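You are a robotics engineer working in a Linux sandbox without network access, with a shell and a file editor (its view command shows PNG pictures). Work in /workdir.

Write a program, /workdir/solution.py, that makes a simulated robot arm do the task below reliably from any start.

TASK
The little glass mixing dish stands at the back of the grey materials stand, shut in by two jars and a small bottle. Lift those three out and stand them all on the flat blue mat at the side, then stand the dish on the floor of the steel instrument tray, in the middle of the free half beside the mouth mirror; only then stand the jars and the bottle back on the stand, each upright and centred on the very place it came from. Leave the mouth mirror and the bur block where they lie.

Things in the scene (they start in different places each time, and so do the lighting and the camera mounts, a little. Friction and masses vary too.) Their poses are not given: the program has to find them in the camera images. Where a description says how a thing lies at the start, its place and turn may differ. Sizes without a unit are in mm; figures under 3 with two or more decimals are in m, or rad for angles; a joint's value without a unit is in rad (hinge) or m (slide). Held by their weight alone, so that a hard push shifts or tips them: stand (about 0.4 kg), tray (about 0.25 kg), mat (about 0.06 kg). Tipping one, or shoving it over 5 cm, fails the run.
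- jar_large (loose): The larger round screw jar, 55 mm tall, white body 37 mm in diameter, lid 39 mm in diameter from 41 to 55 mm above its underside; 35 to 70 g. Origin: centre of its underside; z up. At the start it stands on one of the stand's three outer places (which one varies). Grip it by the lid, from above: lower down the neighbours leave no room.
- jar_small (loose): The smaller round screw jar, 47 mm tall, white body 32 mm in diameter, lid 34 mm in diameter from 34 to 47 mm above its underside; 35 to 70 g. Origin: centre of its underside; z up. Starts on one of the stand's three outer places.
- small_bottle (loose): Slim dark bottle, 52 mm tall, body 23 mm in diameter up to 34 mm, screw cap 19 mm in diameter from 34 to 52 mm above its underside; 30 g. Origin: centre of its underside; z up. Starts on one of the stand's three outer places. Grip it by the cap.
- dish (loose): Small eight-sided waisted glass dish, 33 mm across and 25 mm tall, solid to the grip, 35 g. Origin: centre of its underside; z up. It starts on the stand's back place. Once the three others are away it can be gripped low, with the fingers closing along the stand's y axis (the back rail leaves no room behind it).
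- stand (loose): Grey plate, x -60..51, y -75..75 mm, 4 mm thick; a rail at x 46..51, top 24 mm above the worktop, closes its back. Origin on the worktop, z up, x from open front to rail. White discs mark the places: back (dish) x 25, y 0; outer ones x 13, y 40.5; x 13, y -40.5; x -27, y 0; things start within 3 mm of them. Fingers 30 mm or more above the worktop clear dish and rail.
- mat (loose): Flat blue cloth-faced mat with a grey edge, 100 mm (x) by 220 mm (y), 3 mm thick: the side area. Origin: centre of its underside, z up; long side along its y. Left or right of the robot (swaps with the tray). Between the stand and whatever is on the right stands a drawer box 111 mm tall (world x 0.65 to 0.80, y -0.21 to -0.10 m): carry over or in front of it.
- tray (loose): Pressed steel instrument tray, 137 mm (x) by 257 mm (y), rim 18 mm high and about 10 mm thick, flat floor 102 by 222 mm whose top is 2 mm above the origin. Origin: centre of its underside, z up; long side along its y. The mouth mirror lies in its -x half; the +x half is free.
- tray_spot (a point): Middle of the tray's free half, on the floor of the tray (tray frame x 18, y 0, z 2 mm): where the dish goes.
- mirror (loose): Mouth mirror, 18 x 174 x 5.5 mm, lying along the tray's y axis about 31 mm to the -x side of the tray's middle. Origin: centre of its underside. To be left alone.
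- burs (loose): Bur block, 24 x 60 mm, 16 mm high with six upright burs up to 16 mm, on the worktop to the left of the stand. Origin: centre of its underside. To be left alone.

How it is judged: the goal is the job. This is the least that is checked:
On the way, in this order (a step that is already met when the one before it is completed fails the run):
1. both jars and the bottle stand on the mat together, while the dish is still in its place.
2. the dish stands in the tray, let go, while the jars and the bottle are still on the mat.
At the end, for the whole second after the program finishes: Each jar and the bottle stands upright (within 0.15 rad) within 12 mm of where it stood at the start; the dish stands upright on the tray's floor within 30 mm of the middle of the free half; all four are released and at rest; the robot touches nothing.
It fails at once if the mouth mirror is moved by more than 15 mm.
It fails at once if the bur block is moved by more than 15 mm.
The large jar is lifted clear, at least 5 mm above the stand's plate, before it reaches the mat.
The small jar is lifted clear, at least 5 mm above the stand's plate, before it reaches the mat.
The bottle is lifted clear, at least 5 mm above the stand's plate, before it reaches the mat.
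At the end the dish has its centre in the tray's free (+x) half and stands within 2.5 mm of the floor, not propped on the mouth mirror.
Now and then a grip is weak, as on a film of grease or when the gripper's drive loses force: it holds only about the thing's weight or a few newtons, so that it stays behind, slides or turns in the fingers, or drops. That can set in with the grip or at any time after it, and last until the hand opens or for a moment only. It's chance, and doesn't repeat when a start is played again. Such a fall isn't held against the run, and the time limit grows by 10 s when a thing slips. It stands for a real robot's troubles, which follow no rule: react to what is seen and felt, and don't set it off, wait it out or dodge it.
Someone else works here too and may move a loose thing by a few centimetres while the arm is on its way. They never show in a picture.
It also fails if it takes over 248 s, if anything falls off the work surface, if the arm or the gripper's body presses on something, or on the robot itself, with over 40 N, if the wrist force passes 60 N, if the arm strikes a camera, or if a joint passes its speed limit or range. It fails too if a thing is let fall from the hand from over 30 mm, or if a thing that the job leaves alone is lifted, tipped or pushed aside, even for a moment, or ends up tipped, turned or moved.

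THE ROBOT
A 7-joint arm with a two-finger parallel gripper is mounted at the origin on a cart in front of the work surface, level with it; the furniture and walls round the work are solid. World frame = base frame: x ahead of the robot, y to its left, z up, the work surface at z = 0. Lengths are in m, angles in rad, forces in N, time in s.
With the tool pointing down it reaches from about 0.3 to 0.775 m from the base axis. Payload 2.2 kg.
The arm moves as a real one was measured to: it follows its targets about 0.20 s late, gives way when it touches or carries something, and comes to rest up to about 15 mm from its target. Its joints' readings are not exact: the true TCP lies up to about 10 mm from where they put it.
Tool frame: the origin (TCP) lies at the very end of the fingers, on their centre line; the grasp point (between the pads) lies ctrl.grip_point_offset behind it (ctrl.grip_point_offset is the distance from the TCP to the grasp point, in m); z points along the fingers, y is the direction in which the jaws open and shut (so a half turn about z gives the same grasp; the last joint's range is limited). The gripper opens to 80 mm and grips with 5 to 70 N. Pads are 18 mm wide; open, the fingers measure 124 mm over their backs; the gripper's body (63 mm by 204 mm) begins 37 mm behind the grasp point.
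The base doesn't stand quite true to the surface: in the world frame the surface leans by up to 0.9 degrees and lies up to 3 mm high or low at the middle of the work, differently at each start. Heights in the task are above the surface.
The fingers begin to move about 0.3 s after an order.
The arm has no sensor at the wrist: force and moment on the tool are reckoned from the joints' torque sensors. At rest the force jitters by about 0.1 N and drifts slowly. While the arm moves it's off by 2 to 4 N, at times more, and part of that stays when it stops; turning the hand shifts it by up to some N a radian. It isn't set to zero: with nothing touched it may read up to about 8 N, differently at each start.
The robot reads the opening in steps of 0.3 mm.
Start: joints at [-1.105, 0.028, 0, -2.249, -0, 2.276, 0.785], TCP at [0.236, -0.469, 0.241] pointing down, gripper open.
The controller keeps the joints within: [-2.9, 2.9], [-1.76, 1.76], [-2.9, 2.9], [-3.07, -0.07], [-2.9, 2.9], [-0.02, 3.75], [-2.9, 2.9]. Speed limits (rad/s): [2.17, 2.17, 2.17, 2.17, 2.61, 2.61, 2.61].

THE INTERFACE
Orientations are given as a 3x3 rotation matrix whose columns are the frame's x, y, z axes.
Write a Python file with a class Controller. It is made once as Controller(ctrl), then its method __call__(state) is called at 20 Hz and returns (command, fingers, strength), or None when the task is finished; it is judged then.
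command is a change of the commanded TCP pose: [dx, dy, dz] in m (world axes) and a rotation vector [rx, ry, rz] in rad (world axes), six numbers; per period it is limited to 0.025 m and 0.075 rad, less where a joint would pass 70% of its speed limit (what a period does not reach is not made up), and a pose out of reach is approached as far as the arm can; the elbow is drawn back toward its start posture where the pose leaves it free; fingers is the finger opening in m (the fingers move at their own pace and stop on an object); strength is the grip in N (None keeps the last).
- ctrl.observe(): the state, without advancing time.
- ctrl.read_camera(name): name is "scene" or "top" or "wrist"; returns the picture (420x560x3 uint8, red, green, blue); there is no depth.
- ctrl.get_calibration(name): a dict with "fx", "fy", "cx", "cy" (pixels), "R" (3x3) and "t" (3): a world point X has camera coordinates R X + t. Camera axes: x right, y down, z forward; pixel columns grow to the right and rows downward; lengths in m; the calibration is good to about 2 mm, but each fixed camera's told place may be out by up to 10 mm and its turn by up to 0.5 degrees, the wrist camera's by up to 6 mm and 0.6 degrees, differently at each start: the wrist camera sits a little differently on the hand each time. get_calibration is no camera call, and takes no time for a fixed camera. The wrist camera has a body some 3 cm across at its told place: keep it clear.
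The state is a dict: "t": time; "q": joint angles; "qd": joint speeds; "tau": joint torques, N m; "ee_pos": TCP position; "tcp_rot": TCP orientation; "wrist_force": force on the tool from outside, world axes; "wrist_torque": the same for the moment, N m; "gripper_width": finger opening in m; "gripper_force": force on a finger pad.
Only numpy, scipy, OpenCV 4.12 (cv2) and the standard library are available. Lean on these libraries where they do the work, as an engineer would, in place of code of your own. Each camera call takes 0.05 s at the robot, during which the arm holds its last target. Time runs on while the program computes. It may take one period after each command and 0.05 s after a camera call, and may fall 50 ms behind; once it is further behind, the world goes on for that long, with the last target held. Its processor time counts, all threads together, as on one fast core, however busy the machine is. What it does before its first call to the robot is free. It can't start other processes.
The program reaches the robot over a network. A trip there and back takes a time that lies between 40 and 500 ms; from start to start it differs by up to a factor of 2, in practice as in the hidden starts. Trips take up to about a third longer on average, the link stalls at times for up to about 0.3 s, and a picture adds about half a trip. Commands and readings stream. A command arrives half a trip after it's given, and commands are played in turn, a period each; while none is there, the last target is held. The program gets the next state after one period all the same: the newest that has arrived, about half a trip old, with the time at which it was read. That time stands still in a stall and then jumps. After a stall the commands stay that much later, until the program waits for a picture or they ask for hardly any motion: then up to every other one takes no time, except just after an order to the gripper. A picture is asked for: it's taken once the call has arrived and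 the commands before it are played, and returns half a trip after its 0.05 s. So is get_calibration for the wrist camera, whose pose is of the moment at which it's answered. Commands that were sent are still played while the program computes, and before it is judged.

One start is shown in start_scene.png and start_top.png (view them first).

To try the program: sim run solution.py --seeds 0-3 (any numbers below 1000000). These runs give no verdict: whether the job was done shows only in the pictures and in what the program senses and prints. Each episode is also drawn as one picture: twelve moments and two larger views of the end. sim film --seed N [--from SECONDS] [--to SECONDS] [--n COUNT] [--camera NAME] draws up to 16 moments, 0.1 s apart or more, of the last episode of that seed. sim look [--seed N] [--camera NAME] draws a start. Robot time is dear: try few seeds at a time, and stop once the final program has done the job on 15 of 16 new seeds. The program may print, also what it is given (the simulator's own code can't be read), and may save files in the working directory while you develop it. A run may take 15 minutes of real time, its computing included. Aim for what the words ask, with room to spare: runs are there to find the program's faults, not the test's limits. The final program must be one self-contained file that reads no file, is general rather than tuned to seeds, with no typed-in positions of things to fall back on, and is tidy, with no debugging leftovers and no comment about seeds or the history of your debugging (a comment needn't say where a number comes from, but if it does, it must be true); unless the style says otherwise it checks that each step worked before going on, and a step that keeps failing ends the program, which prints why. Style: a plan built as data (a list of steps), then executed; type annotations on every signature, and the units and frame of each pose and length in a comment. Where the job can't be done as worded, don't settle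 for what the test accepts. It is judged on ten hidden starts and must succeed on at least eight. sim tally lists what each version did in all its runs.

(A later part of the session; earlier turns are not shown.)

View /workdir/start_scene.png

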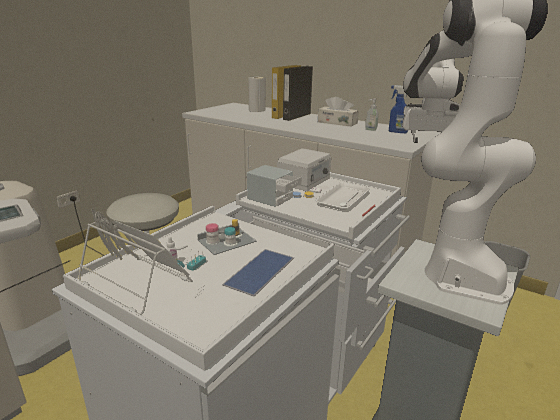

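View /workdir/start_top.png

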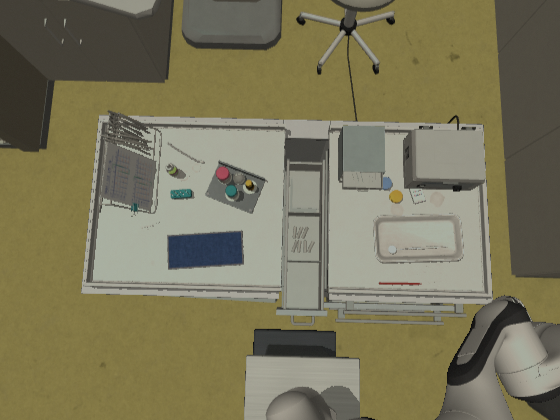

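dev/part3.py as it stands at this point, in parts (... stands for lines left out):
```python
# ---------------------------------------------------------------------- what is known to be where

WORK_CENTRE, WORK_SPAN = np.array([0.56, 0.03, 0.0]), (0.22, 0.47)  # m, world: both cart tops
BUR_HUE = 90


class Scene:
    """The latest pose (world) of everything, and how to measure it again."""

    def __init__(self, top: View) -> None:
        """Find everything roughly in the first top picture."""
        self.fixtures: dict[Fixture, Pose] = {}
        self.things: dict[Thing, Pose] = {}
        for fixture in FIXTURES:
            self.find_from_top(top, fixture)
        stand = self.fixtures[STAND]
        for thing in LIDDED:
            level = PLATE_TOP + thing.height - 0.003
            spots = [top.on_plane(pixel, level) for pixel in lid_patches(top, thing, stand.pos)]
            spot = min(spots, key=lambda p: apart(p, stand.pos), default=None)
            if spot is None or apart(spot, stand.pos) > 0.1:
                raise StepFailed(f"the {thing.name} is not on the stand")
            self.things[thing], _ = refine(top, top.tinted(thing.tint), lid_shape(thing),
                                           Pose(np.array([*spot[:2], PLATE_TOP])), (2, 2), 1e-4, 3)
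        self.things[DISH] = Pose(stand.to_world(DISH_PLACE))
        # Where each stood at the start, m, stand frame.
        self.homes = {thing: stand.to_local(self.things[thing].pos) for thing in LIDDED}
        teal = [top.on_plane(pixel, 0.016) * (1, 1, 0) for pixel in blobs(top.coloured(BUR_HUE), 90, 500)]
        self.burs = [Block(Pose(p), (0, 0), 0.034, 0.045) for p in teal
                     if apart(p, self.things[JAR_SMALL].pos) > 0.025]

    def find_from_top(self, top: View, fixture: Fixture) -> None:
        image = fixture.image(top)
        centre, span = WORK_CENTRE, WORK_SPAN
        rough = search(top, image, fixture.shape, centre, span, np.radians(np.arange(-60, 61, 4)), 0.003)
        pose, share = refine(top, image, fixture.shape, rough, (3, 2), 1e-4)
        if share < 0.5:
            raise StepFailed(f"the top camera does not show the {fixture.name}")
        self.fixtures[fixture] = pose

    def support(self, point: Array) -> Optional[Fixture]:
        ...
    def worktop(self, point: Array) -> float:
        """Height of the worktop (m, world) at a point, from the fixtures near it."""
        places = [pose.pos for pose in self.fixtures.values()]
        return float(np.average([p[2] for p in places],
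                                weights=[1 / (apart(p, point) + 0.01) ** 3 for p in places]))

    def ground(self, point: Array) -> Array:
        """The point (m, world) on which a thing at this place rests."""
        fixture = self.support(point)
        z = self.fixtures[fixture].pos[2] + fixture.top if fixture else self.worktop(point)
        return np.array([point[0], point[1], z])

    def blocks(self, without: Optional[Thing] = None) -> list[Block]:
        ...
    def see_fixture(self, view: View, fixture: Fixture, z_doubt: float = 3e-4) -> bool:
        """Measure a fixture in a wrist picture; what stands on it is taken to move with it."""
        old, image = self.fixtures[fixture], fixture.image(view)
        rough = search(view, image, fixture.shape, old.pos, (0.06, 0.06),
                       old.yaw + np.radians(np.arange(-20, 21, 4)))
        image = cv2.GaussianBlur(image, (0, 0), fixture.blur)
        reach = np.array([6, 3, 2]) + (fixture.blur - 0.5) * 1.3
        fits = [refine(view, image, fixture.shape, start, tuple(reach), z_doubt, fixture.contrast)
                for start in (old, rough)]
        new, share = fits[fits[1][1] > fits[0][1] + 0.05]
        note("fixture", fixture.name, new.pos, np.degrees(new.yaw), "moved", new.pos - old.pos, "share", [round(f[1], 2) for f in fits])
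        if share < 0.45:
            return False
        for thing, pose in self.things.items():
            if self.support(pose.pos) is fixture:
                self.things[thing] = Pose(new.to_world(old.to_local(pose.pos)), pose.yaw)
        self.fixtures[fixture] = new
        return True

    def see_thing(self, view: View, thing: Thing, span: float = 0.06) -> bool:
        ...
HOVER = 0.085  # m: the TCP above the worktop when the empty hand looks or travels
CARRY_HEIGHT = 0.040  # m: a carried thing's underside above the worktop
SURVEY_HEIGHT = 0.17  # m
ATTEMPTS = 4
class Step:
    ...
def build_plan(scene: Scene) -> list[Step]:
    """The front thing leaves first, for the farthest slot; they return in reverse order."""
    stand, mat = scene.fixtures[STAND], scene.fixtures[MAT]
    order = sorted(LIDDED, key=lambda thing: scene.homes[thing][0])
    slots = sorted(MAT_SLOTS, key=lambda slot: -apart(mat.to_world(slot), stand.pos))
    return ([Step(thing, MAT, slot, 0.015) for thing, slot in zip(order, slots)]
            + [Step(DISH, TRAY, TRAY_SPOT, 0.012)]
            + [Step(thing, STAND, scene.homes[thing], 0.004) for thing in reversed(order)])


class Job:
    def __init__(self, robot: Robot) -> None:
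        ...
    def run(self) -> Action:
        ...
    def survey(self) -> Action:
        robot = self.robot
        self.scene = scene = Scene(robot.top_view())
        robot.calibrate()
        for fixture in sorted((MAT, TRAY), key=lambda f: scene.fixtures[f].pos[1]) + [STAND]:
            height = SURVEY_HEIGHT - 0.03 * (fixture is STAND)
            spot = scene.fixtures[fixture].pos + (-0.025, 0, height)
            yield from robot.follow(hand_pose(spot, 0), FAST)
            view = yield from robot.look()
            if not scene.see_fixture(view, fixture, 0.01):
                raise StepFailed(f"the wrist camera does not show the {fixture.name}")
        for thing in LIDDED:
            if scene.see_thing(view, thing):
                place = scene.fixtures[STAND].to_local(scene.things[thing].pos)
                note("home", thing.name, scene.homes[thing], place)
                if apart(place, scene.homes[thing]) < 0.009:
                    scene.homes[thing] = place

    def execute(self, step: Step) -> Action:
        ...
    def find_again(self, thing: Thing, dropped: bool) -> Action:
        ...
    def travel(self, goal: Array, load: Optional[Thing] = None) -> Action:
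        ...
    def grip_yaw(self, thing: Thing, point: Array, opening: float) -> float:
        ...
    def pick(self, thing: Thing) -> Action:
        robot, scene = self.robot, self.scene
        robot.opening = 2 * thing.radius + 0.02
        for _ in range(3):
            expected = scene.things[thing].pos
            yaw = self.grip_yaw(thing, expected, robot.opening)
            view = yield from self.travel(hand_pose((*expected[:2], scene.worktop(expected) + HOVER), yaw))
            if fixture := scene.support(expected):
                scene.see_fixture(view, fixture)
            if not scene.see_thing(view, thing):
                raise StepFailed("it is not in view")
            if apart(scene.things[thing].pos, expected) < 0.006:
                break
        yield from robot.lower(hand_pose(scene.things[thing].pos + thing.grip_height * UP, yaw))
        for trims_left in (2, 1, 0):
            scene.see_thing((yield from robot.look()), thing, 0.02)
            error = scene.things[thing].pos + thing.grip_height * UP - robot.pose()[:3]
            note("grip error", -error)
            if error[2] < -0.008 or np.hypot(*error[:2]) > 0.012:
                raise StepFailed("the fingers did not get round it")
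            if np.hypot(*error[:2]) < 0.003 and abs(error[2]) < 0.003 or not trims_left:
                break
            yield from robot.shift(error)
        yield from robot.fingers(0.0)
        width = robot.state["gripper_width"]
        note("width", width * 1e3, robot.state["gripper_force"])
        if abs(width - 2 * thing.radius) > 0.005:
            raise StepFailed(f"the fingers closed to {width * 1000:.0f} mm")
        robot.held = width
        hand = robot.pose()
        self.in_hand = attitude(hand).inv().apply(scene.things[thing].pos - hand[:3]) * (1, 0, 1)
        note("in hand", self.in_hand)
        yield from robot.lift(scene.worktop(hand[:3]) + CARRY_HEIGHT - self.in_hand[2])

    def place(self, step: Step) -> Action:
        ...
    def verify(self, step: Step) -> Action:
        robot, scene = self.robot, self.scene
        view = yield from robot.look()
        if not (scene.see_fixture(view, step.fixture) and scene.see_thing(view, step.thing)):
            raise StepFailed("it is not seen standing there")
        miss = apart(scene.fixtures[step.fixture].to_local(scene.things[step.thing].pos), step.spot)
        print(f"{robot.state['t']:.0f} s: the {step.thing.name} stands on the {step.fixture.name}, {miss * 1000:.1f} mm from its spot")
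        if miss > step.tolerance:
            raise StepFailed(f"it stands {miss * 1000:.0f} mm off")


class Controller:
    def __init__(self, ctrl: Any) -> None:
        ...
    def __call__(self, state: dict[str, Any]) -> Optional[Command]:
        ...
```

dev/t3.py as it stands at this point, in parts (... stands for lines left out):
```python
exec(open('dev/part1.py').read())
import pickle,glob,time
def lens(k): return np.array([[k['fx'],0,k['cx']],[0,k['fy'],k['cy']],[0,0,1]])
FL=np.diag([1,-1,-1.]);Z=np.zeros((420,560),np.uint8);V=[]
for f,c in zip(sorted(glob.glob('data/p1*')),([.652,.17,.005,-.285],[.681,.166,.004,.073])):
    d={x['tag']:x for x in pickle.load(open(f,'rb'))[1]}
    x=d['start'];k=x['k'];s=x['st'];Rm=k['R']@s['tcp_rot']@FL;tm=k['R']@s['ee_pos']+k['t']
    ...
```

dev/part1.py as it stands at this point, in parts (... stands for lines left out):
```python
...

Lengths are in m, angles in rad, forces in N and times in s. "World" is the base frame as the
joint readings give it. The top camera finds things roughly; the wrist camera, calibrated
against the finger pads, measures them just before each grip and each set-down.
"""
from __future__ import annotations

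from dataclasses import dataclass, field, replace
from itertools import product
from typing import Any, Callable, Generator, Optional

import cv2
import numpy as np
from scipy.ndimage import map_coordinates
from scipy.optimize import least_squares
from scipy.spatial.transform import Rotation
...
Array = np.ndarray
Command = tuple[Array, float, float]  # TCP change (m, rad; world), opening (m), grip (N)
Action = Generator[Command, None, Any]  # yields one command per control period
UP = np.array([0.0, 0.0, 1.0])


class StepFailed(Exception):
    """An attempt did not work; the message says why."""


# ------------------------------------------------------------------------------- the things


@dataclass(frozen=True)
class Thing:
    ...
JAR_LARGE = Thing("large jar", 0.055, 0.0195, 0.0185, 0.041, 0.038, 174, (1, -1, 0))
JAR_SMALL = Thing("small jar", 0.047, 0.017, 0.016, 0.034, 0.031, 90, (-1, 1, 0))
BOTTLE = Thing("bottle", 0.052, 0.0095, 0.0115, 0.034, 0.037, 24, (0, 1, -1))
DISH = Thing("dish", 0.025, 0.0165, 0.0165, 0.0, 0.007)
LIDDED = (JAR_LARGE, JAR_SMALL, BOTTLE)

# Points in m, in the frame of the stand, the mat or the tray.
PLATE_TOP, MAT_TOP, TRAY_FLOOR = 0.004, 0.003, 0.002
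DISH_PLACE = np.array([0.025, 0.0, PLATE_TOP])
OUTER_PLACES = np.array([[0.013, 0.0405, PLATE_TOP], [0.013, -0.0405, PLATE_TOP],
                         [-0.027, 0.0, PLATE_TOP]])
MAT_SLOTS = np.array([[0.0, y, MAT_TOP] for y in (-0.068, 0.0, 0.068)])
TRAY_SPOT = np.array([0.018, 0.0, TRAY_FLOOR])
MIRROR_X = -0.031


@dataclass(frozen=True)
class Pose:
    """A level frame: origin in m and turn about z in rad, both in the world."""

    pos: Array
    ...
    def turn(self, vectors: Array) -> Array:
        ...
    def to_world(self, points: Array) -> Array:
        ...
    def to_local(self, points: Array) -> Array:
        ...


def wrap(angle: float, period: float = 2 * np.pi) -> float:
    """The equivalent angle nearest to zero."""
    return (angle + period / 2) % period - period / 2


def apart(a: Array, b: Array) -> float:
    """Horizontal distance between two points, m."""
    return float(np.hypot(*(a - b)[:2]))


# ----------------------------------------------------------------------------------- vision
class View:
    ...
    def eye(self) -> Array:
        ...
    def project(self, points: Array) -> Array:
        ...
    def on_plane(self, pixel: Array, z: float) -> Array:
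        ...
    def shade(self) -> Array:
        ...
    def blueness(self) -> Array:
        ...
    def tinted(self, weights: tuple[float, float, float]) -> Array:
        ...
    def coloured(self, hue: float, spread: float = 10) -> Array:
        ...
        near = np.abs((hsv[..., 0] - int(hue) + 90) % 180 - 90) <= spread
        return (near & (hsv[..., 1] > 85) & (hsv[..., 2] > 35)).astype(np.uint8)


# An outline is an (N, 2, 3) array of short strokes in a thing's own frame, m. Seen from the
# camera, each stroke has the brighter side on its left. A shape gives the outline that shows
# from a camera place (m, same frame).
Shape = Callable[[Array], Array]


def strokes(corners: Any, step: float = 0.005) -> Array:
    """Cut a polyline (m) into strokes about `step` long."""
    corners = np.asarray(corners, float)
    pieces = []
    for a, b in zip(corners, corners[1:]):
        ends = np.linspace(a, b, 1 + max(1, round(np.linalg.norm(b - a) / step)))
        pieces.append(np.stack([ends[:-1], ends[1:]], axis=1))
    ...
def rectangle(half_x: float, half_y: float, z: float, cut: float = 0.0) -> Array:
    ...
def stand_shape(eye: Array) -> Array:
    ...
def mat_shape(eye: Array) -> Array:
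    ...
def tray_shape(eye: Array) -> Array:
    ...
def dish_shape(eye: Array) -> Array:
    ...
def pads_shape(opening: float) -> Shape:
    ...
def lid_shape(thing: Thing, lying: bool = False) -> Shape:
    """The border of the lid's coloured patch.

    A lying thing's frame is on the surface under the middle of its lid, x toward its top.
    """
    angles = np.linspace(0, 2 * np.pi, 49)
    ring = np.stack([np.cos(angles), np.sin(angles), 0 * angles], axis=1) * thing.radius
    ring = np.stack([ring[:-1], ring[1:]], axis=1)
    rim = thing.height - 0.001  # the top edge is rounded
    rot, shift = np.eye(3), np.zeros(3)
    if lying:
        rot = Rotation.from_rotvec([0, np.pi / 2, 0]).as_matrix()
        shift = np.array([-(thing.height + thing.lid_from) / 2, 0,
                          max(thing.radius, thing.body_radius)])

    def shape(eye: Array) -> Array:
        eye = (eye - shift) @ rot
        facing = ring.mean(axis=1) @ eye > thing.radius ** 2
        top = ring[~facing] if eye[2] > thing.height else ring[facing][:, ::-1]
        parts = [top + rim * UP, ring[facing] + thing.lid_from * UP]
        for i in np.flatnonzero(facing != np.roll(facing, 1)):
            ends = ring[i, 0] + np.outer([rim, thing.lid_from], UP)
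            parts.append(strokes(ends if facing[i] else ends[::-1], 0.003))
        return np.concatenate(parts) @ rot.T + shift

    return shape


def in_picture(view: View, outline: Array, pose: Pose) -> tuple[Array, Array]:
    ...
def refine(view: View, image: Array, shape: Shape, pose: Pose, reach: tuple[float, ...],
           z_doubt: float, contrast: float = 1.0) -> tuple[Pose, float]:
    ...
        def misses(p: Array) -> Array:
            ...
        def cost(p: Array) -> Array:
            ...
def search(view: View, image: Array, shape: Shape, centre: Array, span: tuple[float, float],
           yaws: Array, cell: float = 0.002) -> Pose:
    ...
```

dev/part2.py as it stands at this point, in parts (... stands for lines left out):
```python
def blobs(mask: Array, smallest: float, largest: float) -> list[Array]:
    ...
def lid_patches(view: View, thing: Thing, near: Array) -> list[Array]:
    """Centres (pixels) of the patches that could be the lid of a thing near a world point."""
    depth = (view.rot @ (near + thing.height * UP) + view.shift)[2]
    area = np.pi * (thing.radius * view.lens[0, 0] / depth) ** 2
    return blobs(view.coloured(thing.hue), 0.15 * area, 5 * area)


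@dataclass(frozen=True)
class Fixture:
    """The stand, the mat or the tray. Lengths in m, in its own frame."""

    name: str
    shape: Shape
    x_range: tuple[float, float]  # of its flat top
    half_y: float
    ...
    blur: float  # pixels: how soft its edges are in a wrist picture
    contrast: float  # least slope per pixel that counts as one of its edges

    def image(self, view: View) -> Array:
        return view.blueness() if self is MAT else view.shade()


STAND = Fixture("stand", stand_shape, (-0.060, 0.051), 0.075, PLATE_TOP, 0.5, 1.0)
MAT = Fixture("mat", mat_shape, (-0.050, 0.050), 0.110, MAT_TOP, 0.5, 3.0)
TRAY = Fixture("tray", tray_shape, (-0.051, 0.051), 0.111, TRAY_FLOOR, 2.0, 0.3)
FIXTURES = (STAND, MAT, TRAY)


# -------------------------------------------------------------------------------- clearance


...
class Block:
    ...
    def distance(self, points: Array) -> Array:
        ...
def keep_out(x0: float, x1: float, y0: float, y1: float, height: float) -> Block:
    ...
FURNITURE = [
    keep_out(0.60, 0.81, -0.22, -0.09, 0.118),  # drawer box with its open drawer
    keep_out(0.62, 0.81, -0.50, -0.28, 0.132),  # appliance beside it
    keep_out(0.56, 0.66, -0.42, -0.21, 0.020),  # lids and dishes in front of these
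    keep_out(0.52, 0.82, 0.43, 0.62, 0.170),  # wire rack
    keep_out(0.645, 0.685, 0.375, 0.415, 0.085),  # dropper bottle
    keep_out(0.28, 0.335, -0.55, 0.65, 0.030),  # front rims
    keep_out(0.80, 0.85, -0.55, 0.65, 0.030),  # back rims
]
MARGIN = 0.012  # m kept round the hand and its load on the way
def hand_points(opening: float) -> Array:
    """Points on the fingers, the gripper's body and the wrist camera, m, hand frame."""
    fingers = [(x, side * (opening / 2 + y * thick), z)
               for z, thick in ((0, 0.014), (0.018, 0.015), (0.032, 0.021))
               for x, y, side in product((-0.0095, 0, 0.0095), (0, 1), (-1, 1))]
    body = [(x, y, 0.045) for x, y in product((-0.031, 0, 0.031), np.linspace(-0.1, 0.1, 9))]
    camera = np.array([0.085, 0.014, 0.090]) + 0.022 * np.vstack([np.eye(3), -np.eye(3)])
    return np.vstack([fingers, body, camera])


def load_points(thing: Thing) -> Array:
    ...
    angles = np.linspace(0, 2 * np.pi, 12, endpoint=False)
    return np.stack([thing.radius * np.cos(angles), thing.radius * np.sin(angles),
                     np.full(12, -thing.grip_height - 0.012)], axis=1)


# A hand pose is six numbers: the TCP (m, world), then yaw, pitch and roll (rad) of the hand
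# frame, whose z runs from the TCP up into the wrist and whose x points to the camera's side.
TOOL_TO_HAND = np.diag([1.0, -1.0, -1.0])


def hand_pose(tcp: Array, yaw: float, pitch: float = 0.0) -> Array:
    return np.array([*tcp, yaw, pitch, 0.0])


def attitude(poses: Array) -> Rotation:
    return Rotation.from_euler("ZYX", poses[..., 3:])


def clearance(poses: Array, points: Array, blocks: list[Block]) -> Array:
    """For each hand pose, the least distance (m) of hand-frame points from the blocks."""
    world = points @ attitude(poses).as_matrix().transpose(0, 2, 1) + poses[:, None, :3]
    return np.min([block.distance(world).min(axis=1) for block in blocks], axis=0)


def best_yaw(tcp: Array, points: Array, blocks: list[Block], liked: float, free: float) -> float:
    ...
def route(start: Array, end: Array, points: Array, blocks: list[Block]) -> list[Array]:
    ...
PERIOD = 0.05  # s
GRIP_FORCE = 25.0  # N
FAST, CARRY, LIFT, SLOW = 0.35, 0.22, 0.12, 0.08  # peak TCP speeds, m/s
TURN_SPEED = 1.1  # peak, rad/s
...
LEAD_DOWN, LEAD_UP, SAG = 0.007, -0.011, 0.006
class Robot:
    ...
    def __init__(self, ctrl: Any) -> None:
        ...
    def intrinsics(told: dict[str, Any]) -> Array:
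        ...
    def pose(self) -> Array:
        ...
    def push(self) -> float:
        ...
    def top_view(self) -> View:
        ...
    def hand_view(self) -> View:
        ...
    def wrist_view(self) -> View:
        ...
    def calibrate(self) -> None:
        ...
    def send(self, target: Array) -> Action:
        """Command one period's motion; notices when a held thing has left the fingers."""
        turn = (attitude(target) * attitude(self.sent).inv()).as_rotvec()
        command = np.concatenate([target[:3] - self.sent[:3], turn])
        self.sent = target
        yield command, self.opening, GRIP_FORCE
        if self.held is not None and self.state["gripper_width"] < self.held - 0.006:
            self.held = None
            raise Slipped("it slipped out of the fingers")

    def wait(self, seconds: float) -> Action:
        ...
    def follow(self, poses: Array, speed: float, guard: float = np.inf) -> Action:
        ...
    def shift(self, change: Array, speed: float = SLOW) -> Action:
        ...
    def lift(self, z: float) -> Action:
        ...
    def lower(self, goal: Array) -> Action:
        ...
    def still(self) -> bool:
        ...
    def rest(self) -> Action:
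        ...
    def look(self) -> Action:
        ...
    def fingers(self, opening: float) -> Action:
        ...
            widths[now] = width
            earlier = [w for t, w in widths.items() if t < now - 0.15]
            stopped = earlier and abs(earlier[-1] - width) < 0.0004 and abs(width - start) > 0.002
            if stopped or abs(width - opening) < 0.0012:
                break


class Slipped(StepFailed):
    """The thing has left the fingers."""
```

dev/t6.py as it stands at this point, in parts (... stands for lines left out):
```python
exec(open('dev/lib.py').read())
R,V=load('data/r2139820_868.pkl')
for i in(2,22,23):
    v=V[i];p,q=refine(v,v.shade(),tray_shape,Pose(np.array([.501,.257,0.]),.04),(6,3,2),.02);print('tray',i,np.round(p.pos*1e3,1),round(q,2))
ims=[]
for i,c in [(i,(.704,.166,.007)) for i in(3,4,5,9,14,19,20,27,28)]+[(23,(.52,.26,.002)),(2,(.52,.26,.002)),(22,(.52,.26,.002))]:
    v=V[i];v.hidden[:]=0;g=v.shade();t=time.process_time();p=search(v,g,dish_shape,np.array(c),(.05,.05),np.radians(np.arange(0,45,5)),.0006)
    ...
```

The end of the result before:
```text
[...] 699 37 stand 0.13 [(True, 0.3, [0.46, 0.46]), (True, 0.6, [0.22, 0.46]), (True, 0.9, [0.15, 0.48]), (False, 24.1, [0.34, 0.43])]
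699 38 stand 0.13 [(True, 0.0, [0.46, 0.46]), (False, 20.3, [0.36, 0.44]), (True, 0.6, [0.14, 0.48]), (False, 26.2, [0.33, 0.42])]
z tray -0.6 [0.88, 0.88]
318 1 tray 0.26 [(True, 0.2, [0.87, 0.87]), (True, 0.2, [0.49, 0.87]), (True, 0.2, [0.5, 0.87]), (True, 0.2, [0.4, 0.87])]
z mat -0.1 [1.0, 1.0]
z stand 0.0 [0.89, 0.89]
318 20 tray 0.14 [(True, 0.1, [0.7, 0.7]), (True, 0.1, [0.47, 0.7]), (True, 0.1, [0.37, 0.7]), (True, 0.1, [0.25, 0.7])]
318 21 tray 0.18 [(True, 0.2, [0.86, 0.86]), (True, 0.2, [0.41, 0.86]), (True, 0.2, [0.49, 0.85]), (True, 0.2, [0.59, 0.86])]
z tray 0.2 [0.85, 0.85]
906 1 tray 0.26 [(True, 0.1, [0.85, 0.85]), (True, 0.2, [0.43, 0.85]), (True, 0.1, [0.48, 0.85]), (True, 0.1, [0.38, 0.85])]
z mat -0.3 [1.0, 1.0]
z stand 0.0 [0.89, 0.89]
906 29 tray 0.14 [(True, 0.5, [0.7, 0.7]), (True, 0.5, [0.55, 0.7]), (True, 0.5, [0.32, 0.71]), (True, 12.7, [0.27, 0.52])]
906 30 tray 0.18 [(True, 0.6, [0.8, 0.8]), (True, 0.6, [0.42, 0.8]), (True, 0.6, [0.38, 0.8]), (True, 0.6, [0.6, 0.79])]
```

```bash
cd /workdir; cat > dev/part3.py <<'E'


# ---------------------------------------------------------------------- what is known to be where

WORK_CENTRE, WORK_SPAN = np.array([0.56, 0.03, 0.0]), (0.22, 0.47)  # m, world: both cart tops
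GAP = 0.07  # m: there is no worktop where world |y| is less than this
# Parts of the cart tops without fixed clutter: x from, x to, y from, y to in m, world.
BARE = ((0.40, 0.60, 0.13, 0.40), (0.40, 0.45, 0.40, 0.53), (0.40, 0.53, -0.46, -0.13))
BUR_HUE = 90


class Scene:
    """The latest pose (world) of everything, and how to measure it again."""

    def __init__(self, top: View) -> None:
        """Find everything roughly in a top picture of the start."""
        self.fixtures = {fixture: self.from_top(top, fixture) for fixture in FIXTURES}
        stand = self.fixtures[STAND]
        self.things = {DISH: Pose(stand.to_world(DISH_PLACE))}
        self.lying: set[Thing] = set()
        for thing in LIDDED:
            level = PLATE_TOP + thing.height - 0.003
            spots = [top.on_plane(pixel, level) for pixel in lid_patches(top, thing, stand.pos)]
            spots = [spot for spot in spots if self.support(spot, 0.01) is STAND]
            fits = [refine(top, top.tinted(thing.tint), lid_shape(thing),
                           Pose(np.array([*spot[:2], PLATE_TOP])), (2, 2), FIXED, 3) for spot in spots]
            if not fits:
                raise StepFailed(f"the {thing.name} is not on the stand")
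            self.things[thing] = max(fits, key=lambda fit: fit[1])[0]
        # Where each stood at the start, m, stand frame.
        self.homes = {thing: stand.to_local(self.things[thing].pos) for thing in LIDDED}
        teal = [top.on_plane(pixel, 0.016) for pixel in blobs(top.coloured(BUR_HUE), 90, 500)]
        self.burs = [Block(Pose(spot * (1, 1, 0)), (0, 0), 0.036, 0.033) for spot in teal
                     if apart(spot, self.things[JAR_SMALL].pos) > 0.025]

    @staticmethod
    def from_top(top: View, fixture: Fixture) -> Pose:
        image, turns = fixture.image(top), np.radians(np.arange(-60, 61, 4))
        rough = search(top, image, fixture.shape, WORK_CENTRE, WORK_SPAN, turns, 0.003)
        pose, share = refine(top, image, fixture.shape, rough, (3, 2), FIXED)
        note("top", fixture.name, pose.pos, np.degrees(pose.yaw), share)
        if share < 0.5:
            raise StepFailed(f"the top camera does not show the {fixture.name}")
        return pose

    def support(self, point: Array, grown: float = 0.0) -> Optional[Fixture]:
        """The fixture whose flat top, grown by some m, is under a world point."""
        for fixture, pose in self.fixtures.items():
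            x, y, _ = pose.to_local(point)
            if fixture.x_from - grown < x < fixture.x_to + grown and abs(y) < fixture.half_y + grown:
                return fixture
        return None

    def worktop(self, point: Array) -> float:
        """Height of the worktop (m, world) at a point, from the fixtures near it."""
        places = [pose.pos for pose in self.fixtures.values()]
        return float(np.average([p[2] for p in places],
                                weights=[1 / (apart(p, point) + 0.01) ** 3 for p in places]))

    def above(self, point: Array, height: float) -> Array:
        """The world point `height` m above the worktop at a place."""
        return np.array([point[0], point[1], self.worktop(point) + height])

    def ground(self, point: Array) -> Array:
        """The point (m, world) on which a thing at this place rests."""
        fixture = self.support(point)
        z = self.fixtures[fixture].pos[2] + fixture.top if fixture else self.worktop(point)
        return np.array([point[0], point[1], z])

    def flat_spots(self) -> list[Array]:
        """Points (m, world) with flat worktop or mat all round them."""
        grid = [np.array([x, y, 0]) for x0, x1, y0, y1 in BARE
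                for x, y in product(np.arange(x0, x1 + 1e-6, 0.025), np.arange(y0, y1, 0.03))]
        return [self.ground(p) for p in grid
                if self.support(p, 0.045) is None or self.support(p, -0.03) is MAT]

    def blocks(self, without: Optional[Thing] = None) -> list[Block]:
        """Everything that stands higher than the stand's plate."""
        stand, tray = self.fixtures[STAND], self.fixtures[TRAY]
        parts = [(stand, 0.0485, 0, (0.0025, 0.075), 0.024),  # rail
                 (tray, -0.031, 0, (0.009, 0.087), 0.008)]  # mouth mirror
        for side in (-1, 1):  # rim
            parts += [(tray, side * 0.060, 0, (0.009, 0.129), 0.018),
                      (tray, 0, side * 0.120, (0.069, 0.009), 0.018)]
        fixed = [replace(block, pose=Pose(self.above(block.pose.pos, 0))) for block in FURNITURE + self.burs]
        return (fixed + [Block(Pose(base.to_world(np.array([x, y, 0])), base.yaw), half, height)
                         for base, x, y, half, height in parts]
                + [Block(pose, (0, 0), thing.height, thing.height if thing in self.lying else thing.widest)
                   for thing, pose in self.things.items() if thing is not without])

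    def see_fixture(self, view: View, fixture: Fixture, z_doubt: float = 3e-4) -> bool:
        """Measure a fixture in a wrist picture; what stands on it is taken to move with it."""
        old, image = self.fixtures[fixture], fixture.image(view)
        rough = search(view, image, fixture.shape, old.pos, (0.07, 0.07),
                       old.yaw + np.radians(np.arange(-24, 25, 4)))
        image = cv2.GaussianBlur(image, (0, 0), fixture.blur)
        reach = tuple(pixels + 1.3 * (fixture.blur - 0.5) for pixels in (6, 3, 2))
        fits = [refine(view, image, fixture.shape, start, reach, z_doubt, fixture.contrast)
                for start in (old, rough)]
        new, share = fits[fits[1][1] > fits[0][1] + 0.05]
        note("fixture", fixture.name, new.pos, np.degrees(new.yaw), "moved", new.pos - old.pos, "share", [round(f[1], 2) for f in fits])
        if share < 0.5:
            return False
        for thing, pose in self.things.items():
            if self.support(pose.pos) is fixture:
                self.things[thing] = Pose(new.to_world(old.to_local(pose.pos)), pose.yaw)
        self.fixtures[fixture] = new
        return True

    def see_thing(self, view: View, thing: Thing, within: float = 0.08) -> bool:
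        """Measure a thing in a wrist picture, if it is `within` some m of its last place."""
        old = self.things[thing].pos
        fits = self.fit_dish(view, within) if thing is DISH else self.fit_lids(view, thing, within)
        note("fits", thing.name, sorted([(round(f[1], 2), f[2], round(apart(f[0].pos, old) * 1e3)) for f in fits])[::-1][:4])
        fits = [(pose, share, lying) for pose, share, lying in fits
                if share > 0.66 + apart(pose.pos, old) / 4 and apart(pose.pos, old) < within
                and abs(pose.pos[1]) > GAP - 0.01]
        if not fits:
            return False
        self.things[thing], share, lying = max(fits, key=lambda fit: fit[1] - 0.05 * fit[2])
        note("thing", thing.name, self.things[thing].pos, np.degrees(self.things[thing].yaw), "moved", self.things[thing].pos - old, "share", share, "LYING" * lying)
        self.lying = self.lying | {thing} if lying else self.lying - {thing}
        return True

    def fit_dish(self, view: View, within: float) -> list[Sighting]:
        image, turns, old = view.shade(), np.radians(np.arange(0, 45, 5)), self.things[DISH].pos
        tiles = np.arange(-1, 2) * 0.09 if within > 0.1 else [0.0]
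        areas = [(old, 0.008)] + [(old + (x, y, 0), min(within, 0.05)) for x, y in product(tiles, tiles)]
        starts = [search(view, image, dish_shape, self.ground(centre), (span, span), turns, 0.0006)
                  for centre, span in areas]
        return [(*refine(view, image, dish_shape, Pose(self.ground(start.pos), start.yaw),
                         (2, 2, 2), FIXED, 0.7), False) for start in starts]

    def fit_lids(self, view: View, thing: Thing, within: float) -> list[Sighting]:
        """Try each patch of the lid's colour as upright and, failing that, as lying."""
        image, old = view.tinted(thing.tint), self.things[thing].pos
        patches = lid_patches(view, thing, old)

        def spots(height: float) -> list[Array]:
            points = [view.on_plane(pixel, old[2] + height) for pixel in patches]
            return [self.ground(p) for p in points if apart(p, old) < within
                    and all(block.distance(p * (1, 1, 0)) > -0.02 for block in self.burs)]

        fits = [(*refine(view, image, lid_shape(thing), Pose(spot), (8, 4, 2), FIXED, 3), False)
                for spot in [self.ground(old)] + spots(thing.height - 0.005)]
        if max(share for _, share, _ in fits) < 0.78 or thing in self.lying:
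            fits += [(*refine(view, image, lid_shape(thing, True), Pose(spot, yaw), (8, 4, 2), FIXED, 3), True)
                     for spot in spots(thing.widest) for yaw in np.radians(np.arange(0, 360, 45))]
        return fits


# --------------------------------------------------------------------------------- the plan


@dataclass(frozen=True, eq=False)
class Move:
    """Stand a thing on the first free one of `spots` (m, fixture frame), within `tolerance` (m)."""

    thing: Thing
    fixture: Fixture
    spots: tuple[Array, ...]
    tolerance: float


@dataclass(frozen=True)
class Check:
    """See in one picture that moves to the same fixture all still hold; redo any that does not."""

    moves: tuple[Move, ...]


def build_plan(scene: Scene) -> list[Move | Check]:
    """The front thing leaves first, for the farthest slot; they return in reverse order."""
    stand, mat = scene.fixtures[STAND], scene.fixtures[MAT]
    order = sorted(LIDDED, key=lambda thing: scene.homes[thing][0])
    slots = sorted(MAT_SLOTS, key=lambda slot: -apart(mat.to_world(slot), stand.pos))
    out = tuple(Move(thing, MAT, (slot, *MAT_SPARE), 0.012) for thing, slot in zip(order, slots))
    dish = Move(DISH, TRAY, (TRAY_SPOT,), 0.012)
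    back = tuple(Move(thing, STAND, (scene.homes[thing],), 0.005) for thing in reversed(order))
    return [*out, Check(out), dish, *back, Check(back), Check((dish,))]


# ---------------------------------------------------------------------------- carrying it out

# Heights in m above the worktop.
HOVER = 0.085  # of the TCP when the empty hand travels and looks
SURVEY = 0.16  # of the TCP for a wide view
CARRY_HEIGHT = 0.040  # of a carried thing's underside
# A fallen thing is gripped with the hand pitched so (rad), and stands after a quarter turn back.
RIGHTING_PITCH = np.radians(30)
ATTEMPTS = 5


class Job:
    """Executes the plan, measuring before each grip and set-down and checking after it."""

    def __init__(self, robot: Robot) -> None:
        self.robot = robot
        self.scene: Scene

    def report(self, text: str) -> None:
        print(f"{self.robot.state['t']:5.1f} s  {text}")

    def run(self) -> Action:
        try:
            yield from self.survey()
            for step in build_plan(self.scene):
                yield from self.move(step) if isinstance(step, Move) else self.check(step)
            self.report("done")
        except StepFailed as failure:
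            self.report(f"gave up: {failure}")

    def survey(self) -> Action:
        """Find everything, and note where the jars and the bottle stand."""
        self.scene = scene = Scene(self.robot.top_view())
        self.robot.calibrate()
        stand_from_top = scene.fixtures[STAND].pos
        for fixture in sorted((MAT, TRAY), key=lambda f: scene.fixtures[f].pos[1]) + [STAND]:
            view = yield from self.overlook(fixture)
        offset = scene.fixtures[STAND].pos - stand_from_top
        if np.hypot(*offset[:2]) < 0.03:
            scene.burs = [replace(block, pose=Pose(block.pose.pos + offset)) for block in scene.burs]
        # The wrist camera's places are finer, but only hold for things not moved since the start.
        changes = {thing: scene.fixtures[STAND].to_local(scene.things[thing].pos) - scene.homes[thing]
                   for thing in LIDDED if scene.see_thing(view, thing)}
        small = {thing: change for thing, change in changes.items() if np.hypot(*change[:2]) < 0.009}
        bias = np.mean(list(small.values()), axis=0) if small else 0
        for thing in LIDDED:
            scene.homes[thing] = scene.homes[thing] + small.get(thing, bias)
            note("home", thing.name, scene.homes[thing], changes.get(thing))
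            if thing not in small:
                self.report(f"the {thing.name} is not seen where it started")

    def move(self, step: Move) -> Action:
        reason = ""
        for attempts_left in range(ATTEMPTS, -1, -1):
            try:
                yield from self.locate(step.thing)
                miss = self.miss(step)
                if miss < step.tolerance:
                    self.report(f"the {step.thing.name} stands on the {step.fixture.name}, "
                                f"{miss * 1000:.1f} mm from its spot")
                    return
                reason = "it does not stand on its spot"
                if attempts_left and step.thing in self.scene.lying:
                    yield from self.stand_up(step.thing)
                elif attempts_left:
                    in_hand = yield from self.pick(step.thing)
                    yield from self.place(step, in_hand)
            except GripFailed as failure:
                reason = str(failure)
                self.report(f"{step.thing.name}: {reason}")
                yield from self.back_off(step.thing)
        raise StepFailed(f"the {step.thing.name} was not put on the {step.fixture.name}: {reason}")

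    def check(self, step: Check) -> Action:
        for _ in range(2):
            view = yield from self.overlook(step.moves[0].fixture)
            doubtful = [move for move in step.moves if not self.scene.see_thing(view, move.thing)
                        or self.miss(move) > move.tolerance + 0.001]
            for move in doubtful:
                yield from self.move(move)
            if not doubtful or len(step.moves) == 1:
                break

    def miss(self, step: Move) -> float:
        """How far (m) the thing stands from the nearest of the step's spots."""
        place = self.scene.fixtures[step.fixture].to_local(self.scene.things[step.thing].pos)
        return np.inf if step.thing in self.scene.lying else min(apart(place, s) for s in step.spots)

    # Getting about and looking

    def travel(self, goal: Array, load: Optional[Thing] = None) -> Action:
        """Go to a hand pose by a clear route."""
        robot = self.robot
        points = hand_points(robot.opening) if load is None else np.vstack(
            [hand_points(2 * load.radius), load_points(load)])
        legs = route(robot.sent, goal, points, self.scene.blocks(load))
        note("route", len(legs), legs[0][0], legs[len(legs) // 2][24], goal)
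        for leg in legs:
            yield from robot.follow(leg, CARRY if load else FAST)

    def overlook(self, fixture: Fixture, load: Optional[Thing] = None) -> Action:
        """Measure a fixture from high up, and return the picture."""
        for offset in ((-0.025, 0, 0), (-0.06, 0.03, 0), (0.01, -0.03, 0)):
            spot = self.scene.above(self.scene.fixtures[fixture].pos + offset, SURVEY)
            if self.robot.sent[2] < spot[2] - 0.02:
                yield from self.robot.shift(0.03 * UP, FAST)
            yield from self.travel(hand_pose(spot, 0), load)
            view = yield from self.robot.look()
            if self.scene.see_fixture(view, fixture, 0.01):
                return view
        raise StepFailed(f"the wrist camera does not show the {fixture.name}")

    def locate(self, thing: Thing) -> Action:
        """End hovering over a thing, turned to grip it, with its pose freshly measured."""
        robot, scene = self.robot, self.scene
        robot.opening = thing.opening
        for _ in range(5):
            expected, was_lying = scene.things[thing], thing in scene.lying
            goal = hand_pose(scene.above(expected.pos, HOVER), self.grip_yaw(thing, expected))
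            if np.linalg.norm(goal[:3] - robot.sent[:3]) > 0.02 or abs(goal[3:] - robot.sent[3:]).max() > 0.2:
                yield from self.travel(goal)
            view = yield from robot.look()
            if fixture := scene.support(expected.pos):
                scene.see_fixture(view, fixture)
            if not scene.see_thing(view, thing):
                yield from self.look_for(thing)
            elif apart(scene.things[thing].pos, expected.pos) < 0.01 and was_lying == (thing in scene.lying):
                return
        raise StepFailed(f"the {thing.name} could not be measured")

    def look_for(self, thing: Thing) -> Action:
        """Search the cart tops, outward from where the thing was last."""
        scene, last = self.scene, self.scene.things[thing].pos
        self.report(f"looking for the {thing.name}")
        places = [np.array([x, y, 0]) for x, y in product((0.42, 0.60), (-0.38, -0.18, 0.17, 0.36))]
        for place in [last - (0.025, 0, 0)] + sorted(places, key=lambda p: apart(p, last)):
            yield from self.travel(hand_pose(scene.above(place, SURVEY), 0))
            view = yield from self.robot.look()
            scene.things[thing] = Pose(scene.ground(place + (0.025, 0, 0)))
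            if scene.see_thing(view, thing, 0.25):
                return
        raise StepFailed(f"the {thing.name} is nowhere on the worktop")

    def grip_yaw(self, thing: Thing, pose: Pose) -> float:
        """The hand's yaw (rad, world) that leaves the fingers most room round a thing."""
        if thing in self.scene.lying:
            return bearing(pose.pos) + wrap(pose.yaw - bearing(pose.pos), np.pi)
        liked, free = 0.5 * bearing(pose.pos), np.pi / 2
        if thing is DISH and (fixture := self.scene.support(pose.pos)):
            liked, free = self.scene.fixtures[fixture].yaw, 0.6
        return best_yaw(pose.pos + thing.grip_height * UP, hand_points(thing.opening),
                        self.scene.blocks(thing), liked, free)

    # Gripping and setting down

    def pick(self, thing: Thing) -> Action:
        """From the hover, grip and lift an upright thing; returns its origin (m, hand frame)."""
        robot, scene = self.robot, self.scene
        yaw = self.grip_yaw(thing, scene.things[thing])
        yield from robot.lower(hand_pose(scene.things[thing].pos + thing.grip_height * UP, yaw))
        for trims_left in (2, 1, 0):
            scene.see_thing((yield from robot.look()), thing)
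            error = scene.things[thing].pos + thing.grip_height * UP - robot.pose()[:3]
            note("grip error", -error)
            if thing in scene.lying or error[2] < -0.008 or np.hypot(*error[:2]) > 0.01:
                raise GripFailed("it is not between the fingers")
            if np.linalg.norm(error) < 0.0035 or not trims_left:
                break
            yield from robot.shift(error)
        yield from self.close_on(thing)
        hand = robot.pose()
        in_hand = attitude(hand).inv().apply(scene.things[thing].pos - hand[:3]) * (1, 0, 1)
        note("in hand", in_hand)
        yield from robot.lift(scene.worktop(hand[:3]) + CARRY_HEIGHT - in_hand[2])
        return in_hand

    def close_on(self, thing: Thing) -> Action:
        robot = self.robot
        yield from robot.fingers(0.0)
        width = robot.state["gripper_width"]
        note("width", width * 1e3, robot.state["gripper_force"])
        if not 2 * thing.radius - 0.005 < width < 2 * thing.widest + 0.004:
            yield from robot.fingers(thing.opening)
            raise GripFailed(f"the fingers closed to {width * 1000:.0f} mm")
        robot.held = width

    def free_spot(self, step: Move) -> Array:
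        """The first of the step's spots (m, world) with room for its thing, or the roomiest."""
        spots = self.scene.fixtures[step.fixture].to_world(np.array(step.spots))
        room = np.min([block.distance(spots + 0.005 * UP) for block in self.scene.blocks(step.thing)], axis=0)
        return spots[np.argmax(np.minimum(room - step.thing.widest, 0.02))]

    def place(self, step: Move, in_hand: Array) -> Action:
        """Carry the held thing (origin at in_hand: m, hand frame) to its spot and set it down."""
        robot, scene, thing = self.robot, self.scene, step.thing
        del scene.things[thing]
        for last_look in (False, True):
            spot = self.free_spot(step)
            yaw = self.grip_yaw(thing, Pose(spot))
            yield from self.travel(hand_pose(scene.above(spot, CARRY_HEIGHT - in_hand[2]), yaw), thing)
            seen = scene.see_fixture((yield from robot.look()), step.fixture)
            if last_look or seen and apart(self.free_spot(step), spot) < 0.008:
                break
            self.report(f"the {step.fixture.name} is not seen where it was")
            yield from self.overlook(step.fixture, thing)
        spot = self.free_spot(step)
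        yield from robot.lower(hand_pose(spot - Pose(spot, yaw).turn(in_hand) + 0.005 * UP, yaw))
        for _ in range(2 if step.fixture is STAND else 0):
            scene.see_fixture((yield from robot.look()), STAND)
            spot = self.free_spot(step)
            error = (spot - attitude(robot.pose()).apply(in_hand) - robot.pose()[:3]) * (1, 1, 0)
            note("low", -error)
            if np.linalg.norm(error) > 0.012:
                yield from robot.lift(scene.worktop(spot) + CARRY_HEIGHT - in_hand[2])
                yield from self.travel(hand_pose(scene.above(spot, CARRY_HEIGHT - in_hand[2]), yaw), thing)
                yield from robot.lower(hand_pose(spot - Pose(spot, yaw).turn(in_hand) + 0.005 * UP, yaw))
            elif np.linalg.norm(error) > 0.0015:
                yield from robot.shift(error)
            else:
                break
        yield from self.set_down(thing, Pose(spot))

    def set_down(self, thing: Thing, pose: Pose) -> Action:
        """From just above its new pose, go down until the thing bears, let go and rise."""
        robot = self.robot
        for depth in (0.011, 0.006, 0.006, 0.006):
            yield from robot.shift(-depth * UP, 0.025)
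            yield from robot.rest()
            pressed = robot.pose()[2] - robot.sent[2]  # the arm gives way by this much
            note("touch", robot.pose()[:3] - pose.pos, pressed * 1e3)
            if pressed > 0.0045:
                break
        self.scene.things[thing] = pose
        robot.held, robot.opening = None, thing.opening
        yield from robot.shift(max(pressed - 0.002, 0) * UP)
        yield from robot.fingers(thing.opening)
        yield from robot.lift(self.scene.worktop(pose.pos) + HOVER)

    # Recovering

    def back_off(self, thing: Thing) -> Action:
        """After a failed grip or a slip: rise clear, and expect the thing under the hand."""
        robot, scene = self.robot, self.scene
        scene.things.setdefault(thing, Pose(scene.ground(robot.pose()[:3])))
        yield from robot.rest()
        yield from robot.lift(max(robot.pose()[2], scene.worktop(robot.pose()[:3]) + HOVER + 0.01))
        yield from robot.fingers(thing.opening)

    def stand_up(self, thing: Thing) -> Action:
        """Stand a fallen thing up by a quarter turn of the hand; first lay it where that fits."""
        robot, scene = self.robot, self.scene
        pose, blocks = scene.things[thing], scene.blocks(thing)
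        points = hand_points(thing.opening)
        axis = (thing.widest + 0.002) * UP  # where a lying thing is gripped, from its origin
        heading = bearing(pose.pos) + wrap(pose.yaw - bearing(pose.pos))
        grip = grasp_pose(pose.pos + axis, heading, RIGHTING_PITCH)
        spots = sorted(scene.flat_spots(), key=lambda spot: apart(spot, pose.pos))
        if in_reach(grip) and clearance(grip[None], points, blocks)[0] > 0.006:
            self.report(f"standing the {thing.name} up")
            middle = (thing.height + thing.lid_from) / 2 * UP
            options = [(Pose(spot), grasp_pose(spot + middle, bearing(spot) + turn, RIGHTING_PITCH - np.pi / 2))
                       for spot in spots for turn in np.radians((90, 120, 150))]
            needs = np.array([goal for _, goal in options])
        else:
            self.report(f"laying the {thing.name} where it can be stood up")
            grip = grasp_pose(pose.pos + axis, self.grip_yaw(thing, pose), 0)
            flip = wrap(grip[3] - heading)
            laid = [Pose(spot, bearing(spot) + turn) for spot in spots for turn in np.radians((90, 45, 0, -30))]
            options = [(new, grasp_pose(new.pos + axis, wrap(new.yaw + flip - 0.7) + 0.7, 0)) for new in laid]
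            needs = np.array([grasp_pose(new.pos + axis, new.yaw, RIGHTING_PITCH) for new in laid])
        room = np.minimum.reduce([
            clearance(needs, points, blocks), clearance(np.array([goal for _, goal in options]), points, blocks),
            *[block.distance(np.array([new.pos for new, _ in options])) - 0.04 for block in blocks]])
        fitting = (option for option, need, gap in zip(options, needs, room)
                   if gap > 0.015 and in_reach(need) and in_reach(option[1]))
        new, goal = next(fitting, (None, None))
        if new is None:
            raise StepFailed(f"there is no room to stand the {thing.name} up")
        note("righting", grip, goal)
        yield from self.travel(grip + hand_pose(0.09 * UP, 0))
        yield from robot.lower(grip)
        yield from robot.trim(grip[:3])
        yield from self.close_on(thing)
        yield from robot.lift(grip[2] + 0.09)
        del scene.things[thing]
        yield from self.travel(np.array([*goal[:2], robot.sent[2] + 0.02, *goal[3:]]), thing)
        yield from robot.lower(goal + hand_pose(0.008 * UP, 0))
        yield from robot.trim(goal[:3] + 0.008 * UP)
        yield from self.set_down(thing, new)
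        if goal[4]:
            scene.lying.discard(thing)
            yield from robot.shift(0.03 * UP)


class Controller:
    """Hands the job's commands to the robot, one per period."""

    def __init__(self, ctrl: Any) -> None:
        self.robot = Robot(ctrl)
        self.commands = Job(self.robot).run()

    def __call__(self, state: dict[str, Any]) -> Optional[Command]:
        self.robot.state = state
        return next(self.commands, None)
E
python3 - <<'E'
s=open('dev/part1.py').read()
s=s.replace("dataclass, field, replace","dataclass, replace")
s=s.replace('''    """An attempt did not work; the message says why."""
''','''    """The job cannot go on; the message says why."""


class GripFailed(Exception):
    """A grip missed or did not hold; it is worth another try."""
''')
s=s.replace('''stand out


JAR''','''stand out

    @property
    def widest(self) -> float:
        return max(self.radius, self.body_radius)

    @property
    def opening(self) -> float:
        """Of the fingers, before they grip it and after they let it go."""
        return 2 * self.radius + 0.018


JAR''')
a=s.index("OUTER_PLACES");b=s.index("MAT_SLOTS");s=s[:a]+s[b:]
s=s.replace("TRAY_SPOT =","MAT_SPARE = np.array([[x, y, MAT_TOP] for x in (0, -0.015, 0.015) for y in np.linspace(-0.07, 0.07, 9)])\nTRAY_SPOT =").replace("MIRROR_X = -0.031\n","")
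s=s.replace("max(thing.radius, thing.body_radius)])","thing.widest])")
s=s.replace('''def apart(''','''def bearing(point: Array) -> float:
    """Direction of a world point from the robot's base, rad."""
    return float(np.arctan2(point[1], point[0]))


def apart(''')
s=s.replace("Shape = Callable[[Array], Array]\n","Shape = Callable[[Array], Array]\nSighting = tuple[Pose, float, bool]  # pose (world), share of the outline on edges, lying or not\nFIXED = 1e-4  # m: the doubt about a height that is known\n")
open('dev/part1.py','w').write(s)
s=open('dev/part2.py').read()
s=s.replace("    x_range: tuple[float, float]  # of its flat top\n","    x_from: float  # the extent of its flat top\n    x_to: float\n").replace("(-0.060, 0.051), 0.075","-0.060, 0.051, 0.075").replace("(-0.050, 0.050), 0.110","-0.050, 0.050, 0.110").replace("(-0.051, 0.051), 0.111","-0.051, 0.051, 0.111")
s=s[:s.index("\n\nclass Slipped")]
s=s.replace("raise Slipped(","raise GripFailed(")
s=s.replace("    return np.vstack([fingers, body, camera])","    wrist = [(x, y, z) for x, y in ((-0.06, 0), (0.06, 0), (0, -0.06), (0, 0.06)) for z in (0.14, 0.23)]\n    return np.vstack([fingers, body, camera, wrist])").replace("""body = [(x, y, 0.045) for x, y in product((-0.031, 0, 0.031), np.linspace(-0.1, 0.1, 9))]""","""body = [*product((-0.031, 0, 0.031), np.linspace(-0.1, 0.1, 9), [0.045]),
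            *product((-0.031, 0.031), np.linspace(-0.1, 0.1, 5), [0.09])]""").replace("the gripper's body and the wrist camera","the gripper's body, the camera and the wrist")
s=s.replace('''def clearance(''','''def grasp_pose(point: Array, yaw: float, pitch: float) -> Array:
    """The hand pose that has a world point (m) between the pads."""
    pose = hand_pose(point, yaw, pitch)
    return hand_pose(point - attitude(pose).apply(PAD_MIDDLE * UP), yaw, pitch)


def in_reach(pose: Array) -> bool:
    """Whether a hand pose lies well inside the arm's reach and its wrist joints' ranges."""
    up_the_hand, outward = attitude(pose).apply(UP), np.array([*pose[:2], 0]) / np.hypot(*pose[:2])
    across = outward - up_the_hand * (outward @ up_the_hand)
    wrist = pose[:3] + 0.219 * up_the_hand - 0.088 * across / np.linalg.norm(across)
    return bool(0.33 < np.linalg.norm(wrist - 0.333 * UP) < 0.69 and outward @ up_the_hand > -0.27
                and -1.45 < pose[3] - bearing(pose) < 3.2)


def clearance(''').replace("TOOL_TO_HAND = np.diag([1.0, -1.0, -1.0])\n","TOOL_TO_HAND = np.diag([1.0, -1.0, -1.0])\nPAD_MIDDLE = 0.0088  # m above the TCP\n")
s=s.replace('''    # Gripper''','''    def trim(self, tcp: Array) -> Action:
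        """Work off the error with which the TCP has come to rest at a world point (m)."""
        for _ in range(3):
            yield from self.rest()
            note("trim", self.pose()[:3] - tcp, self.state["q"])
            if np.linalg.norm(tcp - self.pose()[:3]) < 0.003:
                break
            yield from self.shift(tcp - self.pose()[:3])

    # Gripper''')
open('dev/part2.py','w').write(s)
E
cat > dev/build.sh <<'E'
cd /workdir; cat dev/part1.py dev/part2.py dev/part3.py dev/shim.py > dev/run.py
cat dev/part1.py dev/part2.py dev/part3.py | grep -vE '^\s*note\(' > solution.py
E
sh dev/build.sh; cat > dev/t9.py <<'E'
exec(open('dev/lib.py').read())
def note(*a):pass
# top detection on the stored looks (calibration of another start: errors of a few cm are expected)
R,V=load('data/r2145616_699.pkl')
for f in sorted(glob.glob('looks/t*.png'))+[f'pics/look_{i}.png' for i in range(1,9)]:
    v=replace(V[0],rgb=cv2.imread(f)[...,::-1].copy());L=[]
    def note(*a):L.append((a[1],round(a[3]),round(a[4],2)))
    try:
        sc=Scene(v);print(f[-7:],L,np.round(sc.fixtures[STAND].pos[:2],2),[np.round(h[:2]*1e3).astype(int).tolist() for h in sc.homes.values()],[np.round(b.pose.pos[:2],2).tolist() for b in sc.burs])
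    except StepFailed as e:print(f,L,e)
E
python3 dev/t9.py
```

```text
t10.png [('stand', -13, 0.99), ('mat', -1, 1.0), ('tray', 7, 0.77)] [0.66 0.18] [[-24, -2], [15, -42], [15, 43]] []
t11.png [('stand', -9, 1.0), ('mat', 1, 1.0), ('tray', -4, 0.93)] [0.6  0.15] [[16, 40], [19, -39], [-22, 4]] []
t12.png [('stand', -15, 0.99), ('mat', -1, 1.0), ('tray', -8, 0.63)] [0.63 0.22] [[14, 40], [17, -41], [-21, 5]] []
t13.png [('stand', -9, 1.0), ('mat', 6, 1.0), ('tray', -7, 0.97)] [0.68 0.2 ] [[14, 43], [9, -44], [-26, 6]] [[0.61, 0.34]]
t14.png [('stand', 16, 1.0), ('mat', -6, 1.0), ('tray', 5, 0.88)] [0.65 0.2 ] [[-23, 0], [16, -39], [15, 43]] [[0.57, 0.34]]
t15.png [('stand', -18, 1.0), ('mat', 6, 1.0), ('tray', -2, 0.94)] [0.64 0.22] [[18, 40], [-23, 2], [14, -36]] []
t16.png [('stand', -6, 0.97), ('mat', 3, 1.0), ('tray', 5, 0.66)] [0.67 0.17] [[-24, 1], [17, 42], [16, -37]] [[0.64, 0.35]]
t17.png [('stand', -5, 0.95), ('mat', 3, 1.0), ('tray', 3, 0.98)] [0.67 0.15] [[-25, -1], [18, 42], [15, -42]] []
t18.png [('stand', -16, 1.0), ('mat', 5, 1.0), ('tray', 1, 0.7)] [0.65 0.17] [[-24, 3], [16, 43], [13, -36]] [[0.61, 0.34]]
t19.png [('stand', -17, 1.0), ('mat', 0, 1.0), ('tray', 2, 0.56)] [0.63 0.24] [[15, -39], [-26, 2], [13, 44]] []
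t20.png [('stand', 6, 1.0), ('mat', 9, 1.0), ('tray', -8, 0.64)] [0.68 0.19] [[9, 37], [10, -43], [-28, -1]] []
t21.png [('stand', -18, 1.0), ('mat', 2, 1.0), ('tray', -8, 0.59)] [0.61 0.24] [[-23, -1], [14, -39], [14, 45]] []
t22.png [('stand', 5, 0.91), ('mat', -9, 1.0), ('tray', 4, 0.75)] [0.62 0.15] [[14, -40], [14, 40], [-26, 1]] []
t23.png [('stand', -17, 0.98), ('mat', -4, 1.0), ('tray', -7, 0.57)] [0.66 0.23] [[15, 40], [-25, 0], [14, -38]] []
t24.png [('stand', 0, 1.0), ('mat', -2, 1.0), ('tray', 0, 0.58)] [0.69 0.19] [[15, -40], [-24, 2], [15, 47]] [[0.61, 0.38]]
t25.png [('stand', -6, 0.94), ('mat', 6, 1.0), ('tray', -2, 0.62)] [0.64 0.15] [[-24, 0], [18, -42], [17, 41]] []
t26.png [('stand', 9, 0.98), ('mat', -3, 1.0), ('tray', -6, 0.59)] [0.63 0.16] [[16, -40], [-23, 2], [13, 52]] []
t27.png [('stand', -8, 0.98), ('mat', -7, 1.0), ('tray', -6, 0.73)] [0.67 0.2 ] [[-23, -3], [10, 44], [13, -37]] [[0.61, 0.4]]
t28.png [('stand', -18, 1.0), ('mat', 7, 1.0), ('tray', 9, 0.95)] [0.66 0.2 ] [[15, 43], [17, -40], [-23, 3]] [[0.59, 0.37]]
t29.png [('stand', -10, 1.0), ('mat', 2, 1.0), ('tray', -2, 0.69)] [0.62 0.21] [[14, -42], [-26, 5], [15, 44]] []
t30.png [('stand', 3, 1.0), ('mat', 1, 1.0), ('tray', -2, 0.55)] [0.69 0.19] [[15, 39], [16, -41], [-24, 0]] []
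t31.png [('stand', -2, 0.89), ('mat', 8, 1.0), ('tray', -6, 0.75)] [0.66 0.15] [[16, 40], [-22, 0], [15, -40]] [[0.62, 0.38]]
t32.png [('stand', -7, 0.99), ('mat', 1, 1.0), ('tray', 3, 0.85)] [0.63 0.31] [[17, 40], [-22, -2], [14, -40]] [[0.74, 0.27]]
looks/t33.png [('stand', -9, 0.97), ('mat', -7, 1.0), ('tray', -1, 0.45)] the top camera does not show the tray
k_1.png [('stand', 19, 1.0), ('mat', 2, 1.0), ('tray', -1, 0.97)] [0.66 0.3 ] [[15, -43], [16, 40], [-31, -8]] []
k_2.png [('stand', -15, 1.0), ('mat', -4, 1.0), ('tray', -5, 0.69)] [0.68 0.18] [[-25, 3], [15, 42], [16, -36]] [[0.63, 0.34]]
k_3.png [('stand', 4, 1.0), ('mat', 1, 1.0), ('tray', -5, 0.72)] [0.63 0.18] [[-24, 0], [15, -39], [14, 44]] [[0.58, 0.36]]
k_4.png [('stand', -16, 0.99), ('mat', 1, 1.0), ('tray', -4, 0.85)] [0.63 0.2 ] [[17, 43], [-29, 12], [-10, -46]] []
k_5.png [('stand', 5, 0.97), ('mat', 8, 1.0), ('tray', 2, 0.69)] [0.68 0.18] [[-25, -2], [15, 40], [17, -37]] [[0.62, 0.36]]
k_6.png [('stand', -6, 0.97), ('mat', 5, 1.0), ('tray', -4, 0.7)] [0.69 0.21] [[-25, -1], [18, 43], [7, -44]] []
k_7.png [('stand', -10, 0.99), ('mat', -3, 1.0), ('tray', 6, 0.82)] [0.67 0.21] [[-27, -1], [16, 41], [18, -38]] []
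k_8.png [('stand', 13, 1.0), ('mat', -3, 1.0), ('tray', 0, 0.8)] [0.63 0.25] [[15, 41], [17, -40], [-24, 2]] [[0.61, 0.4]]
```

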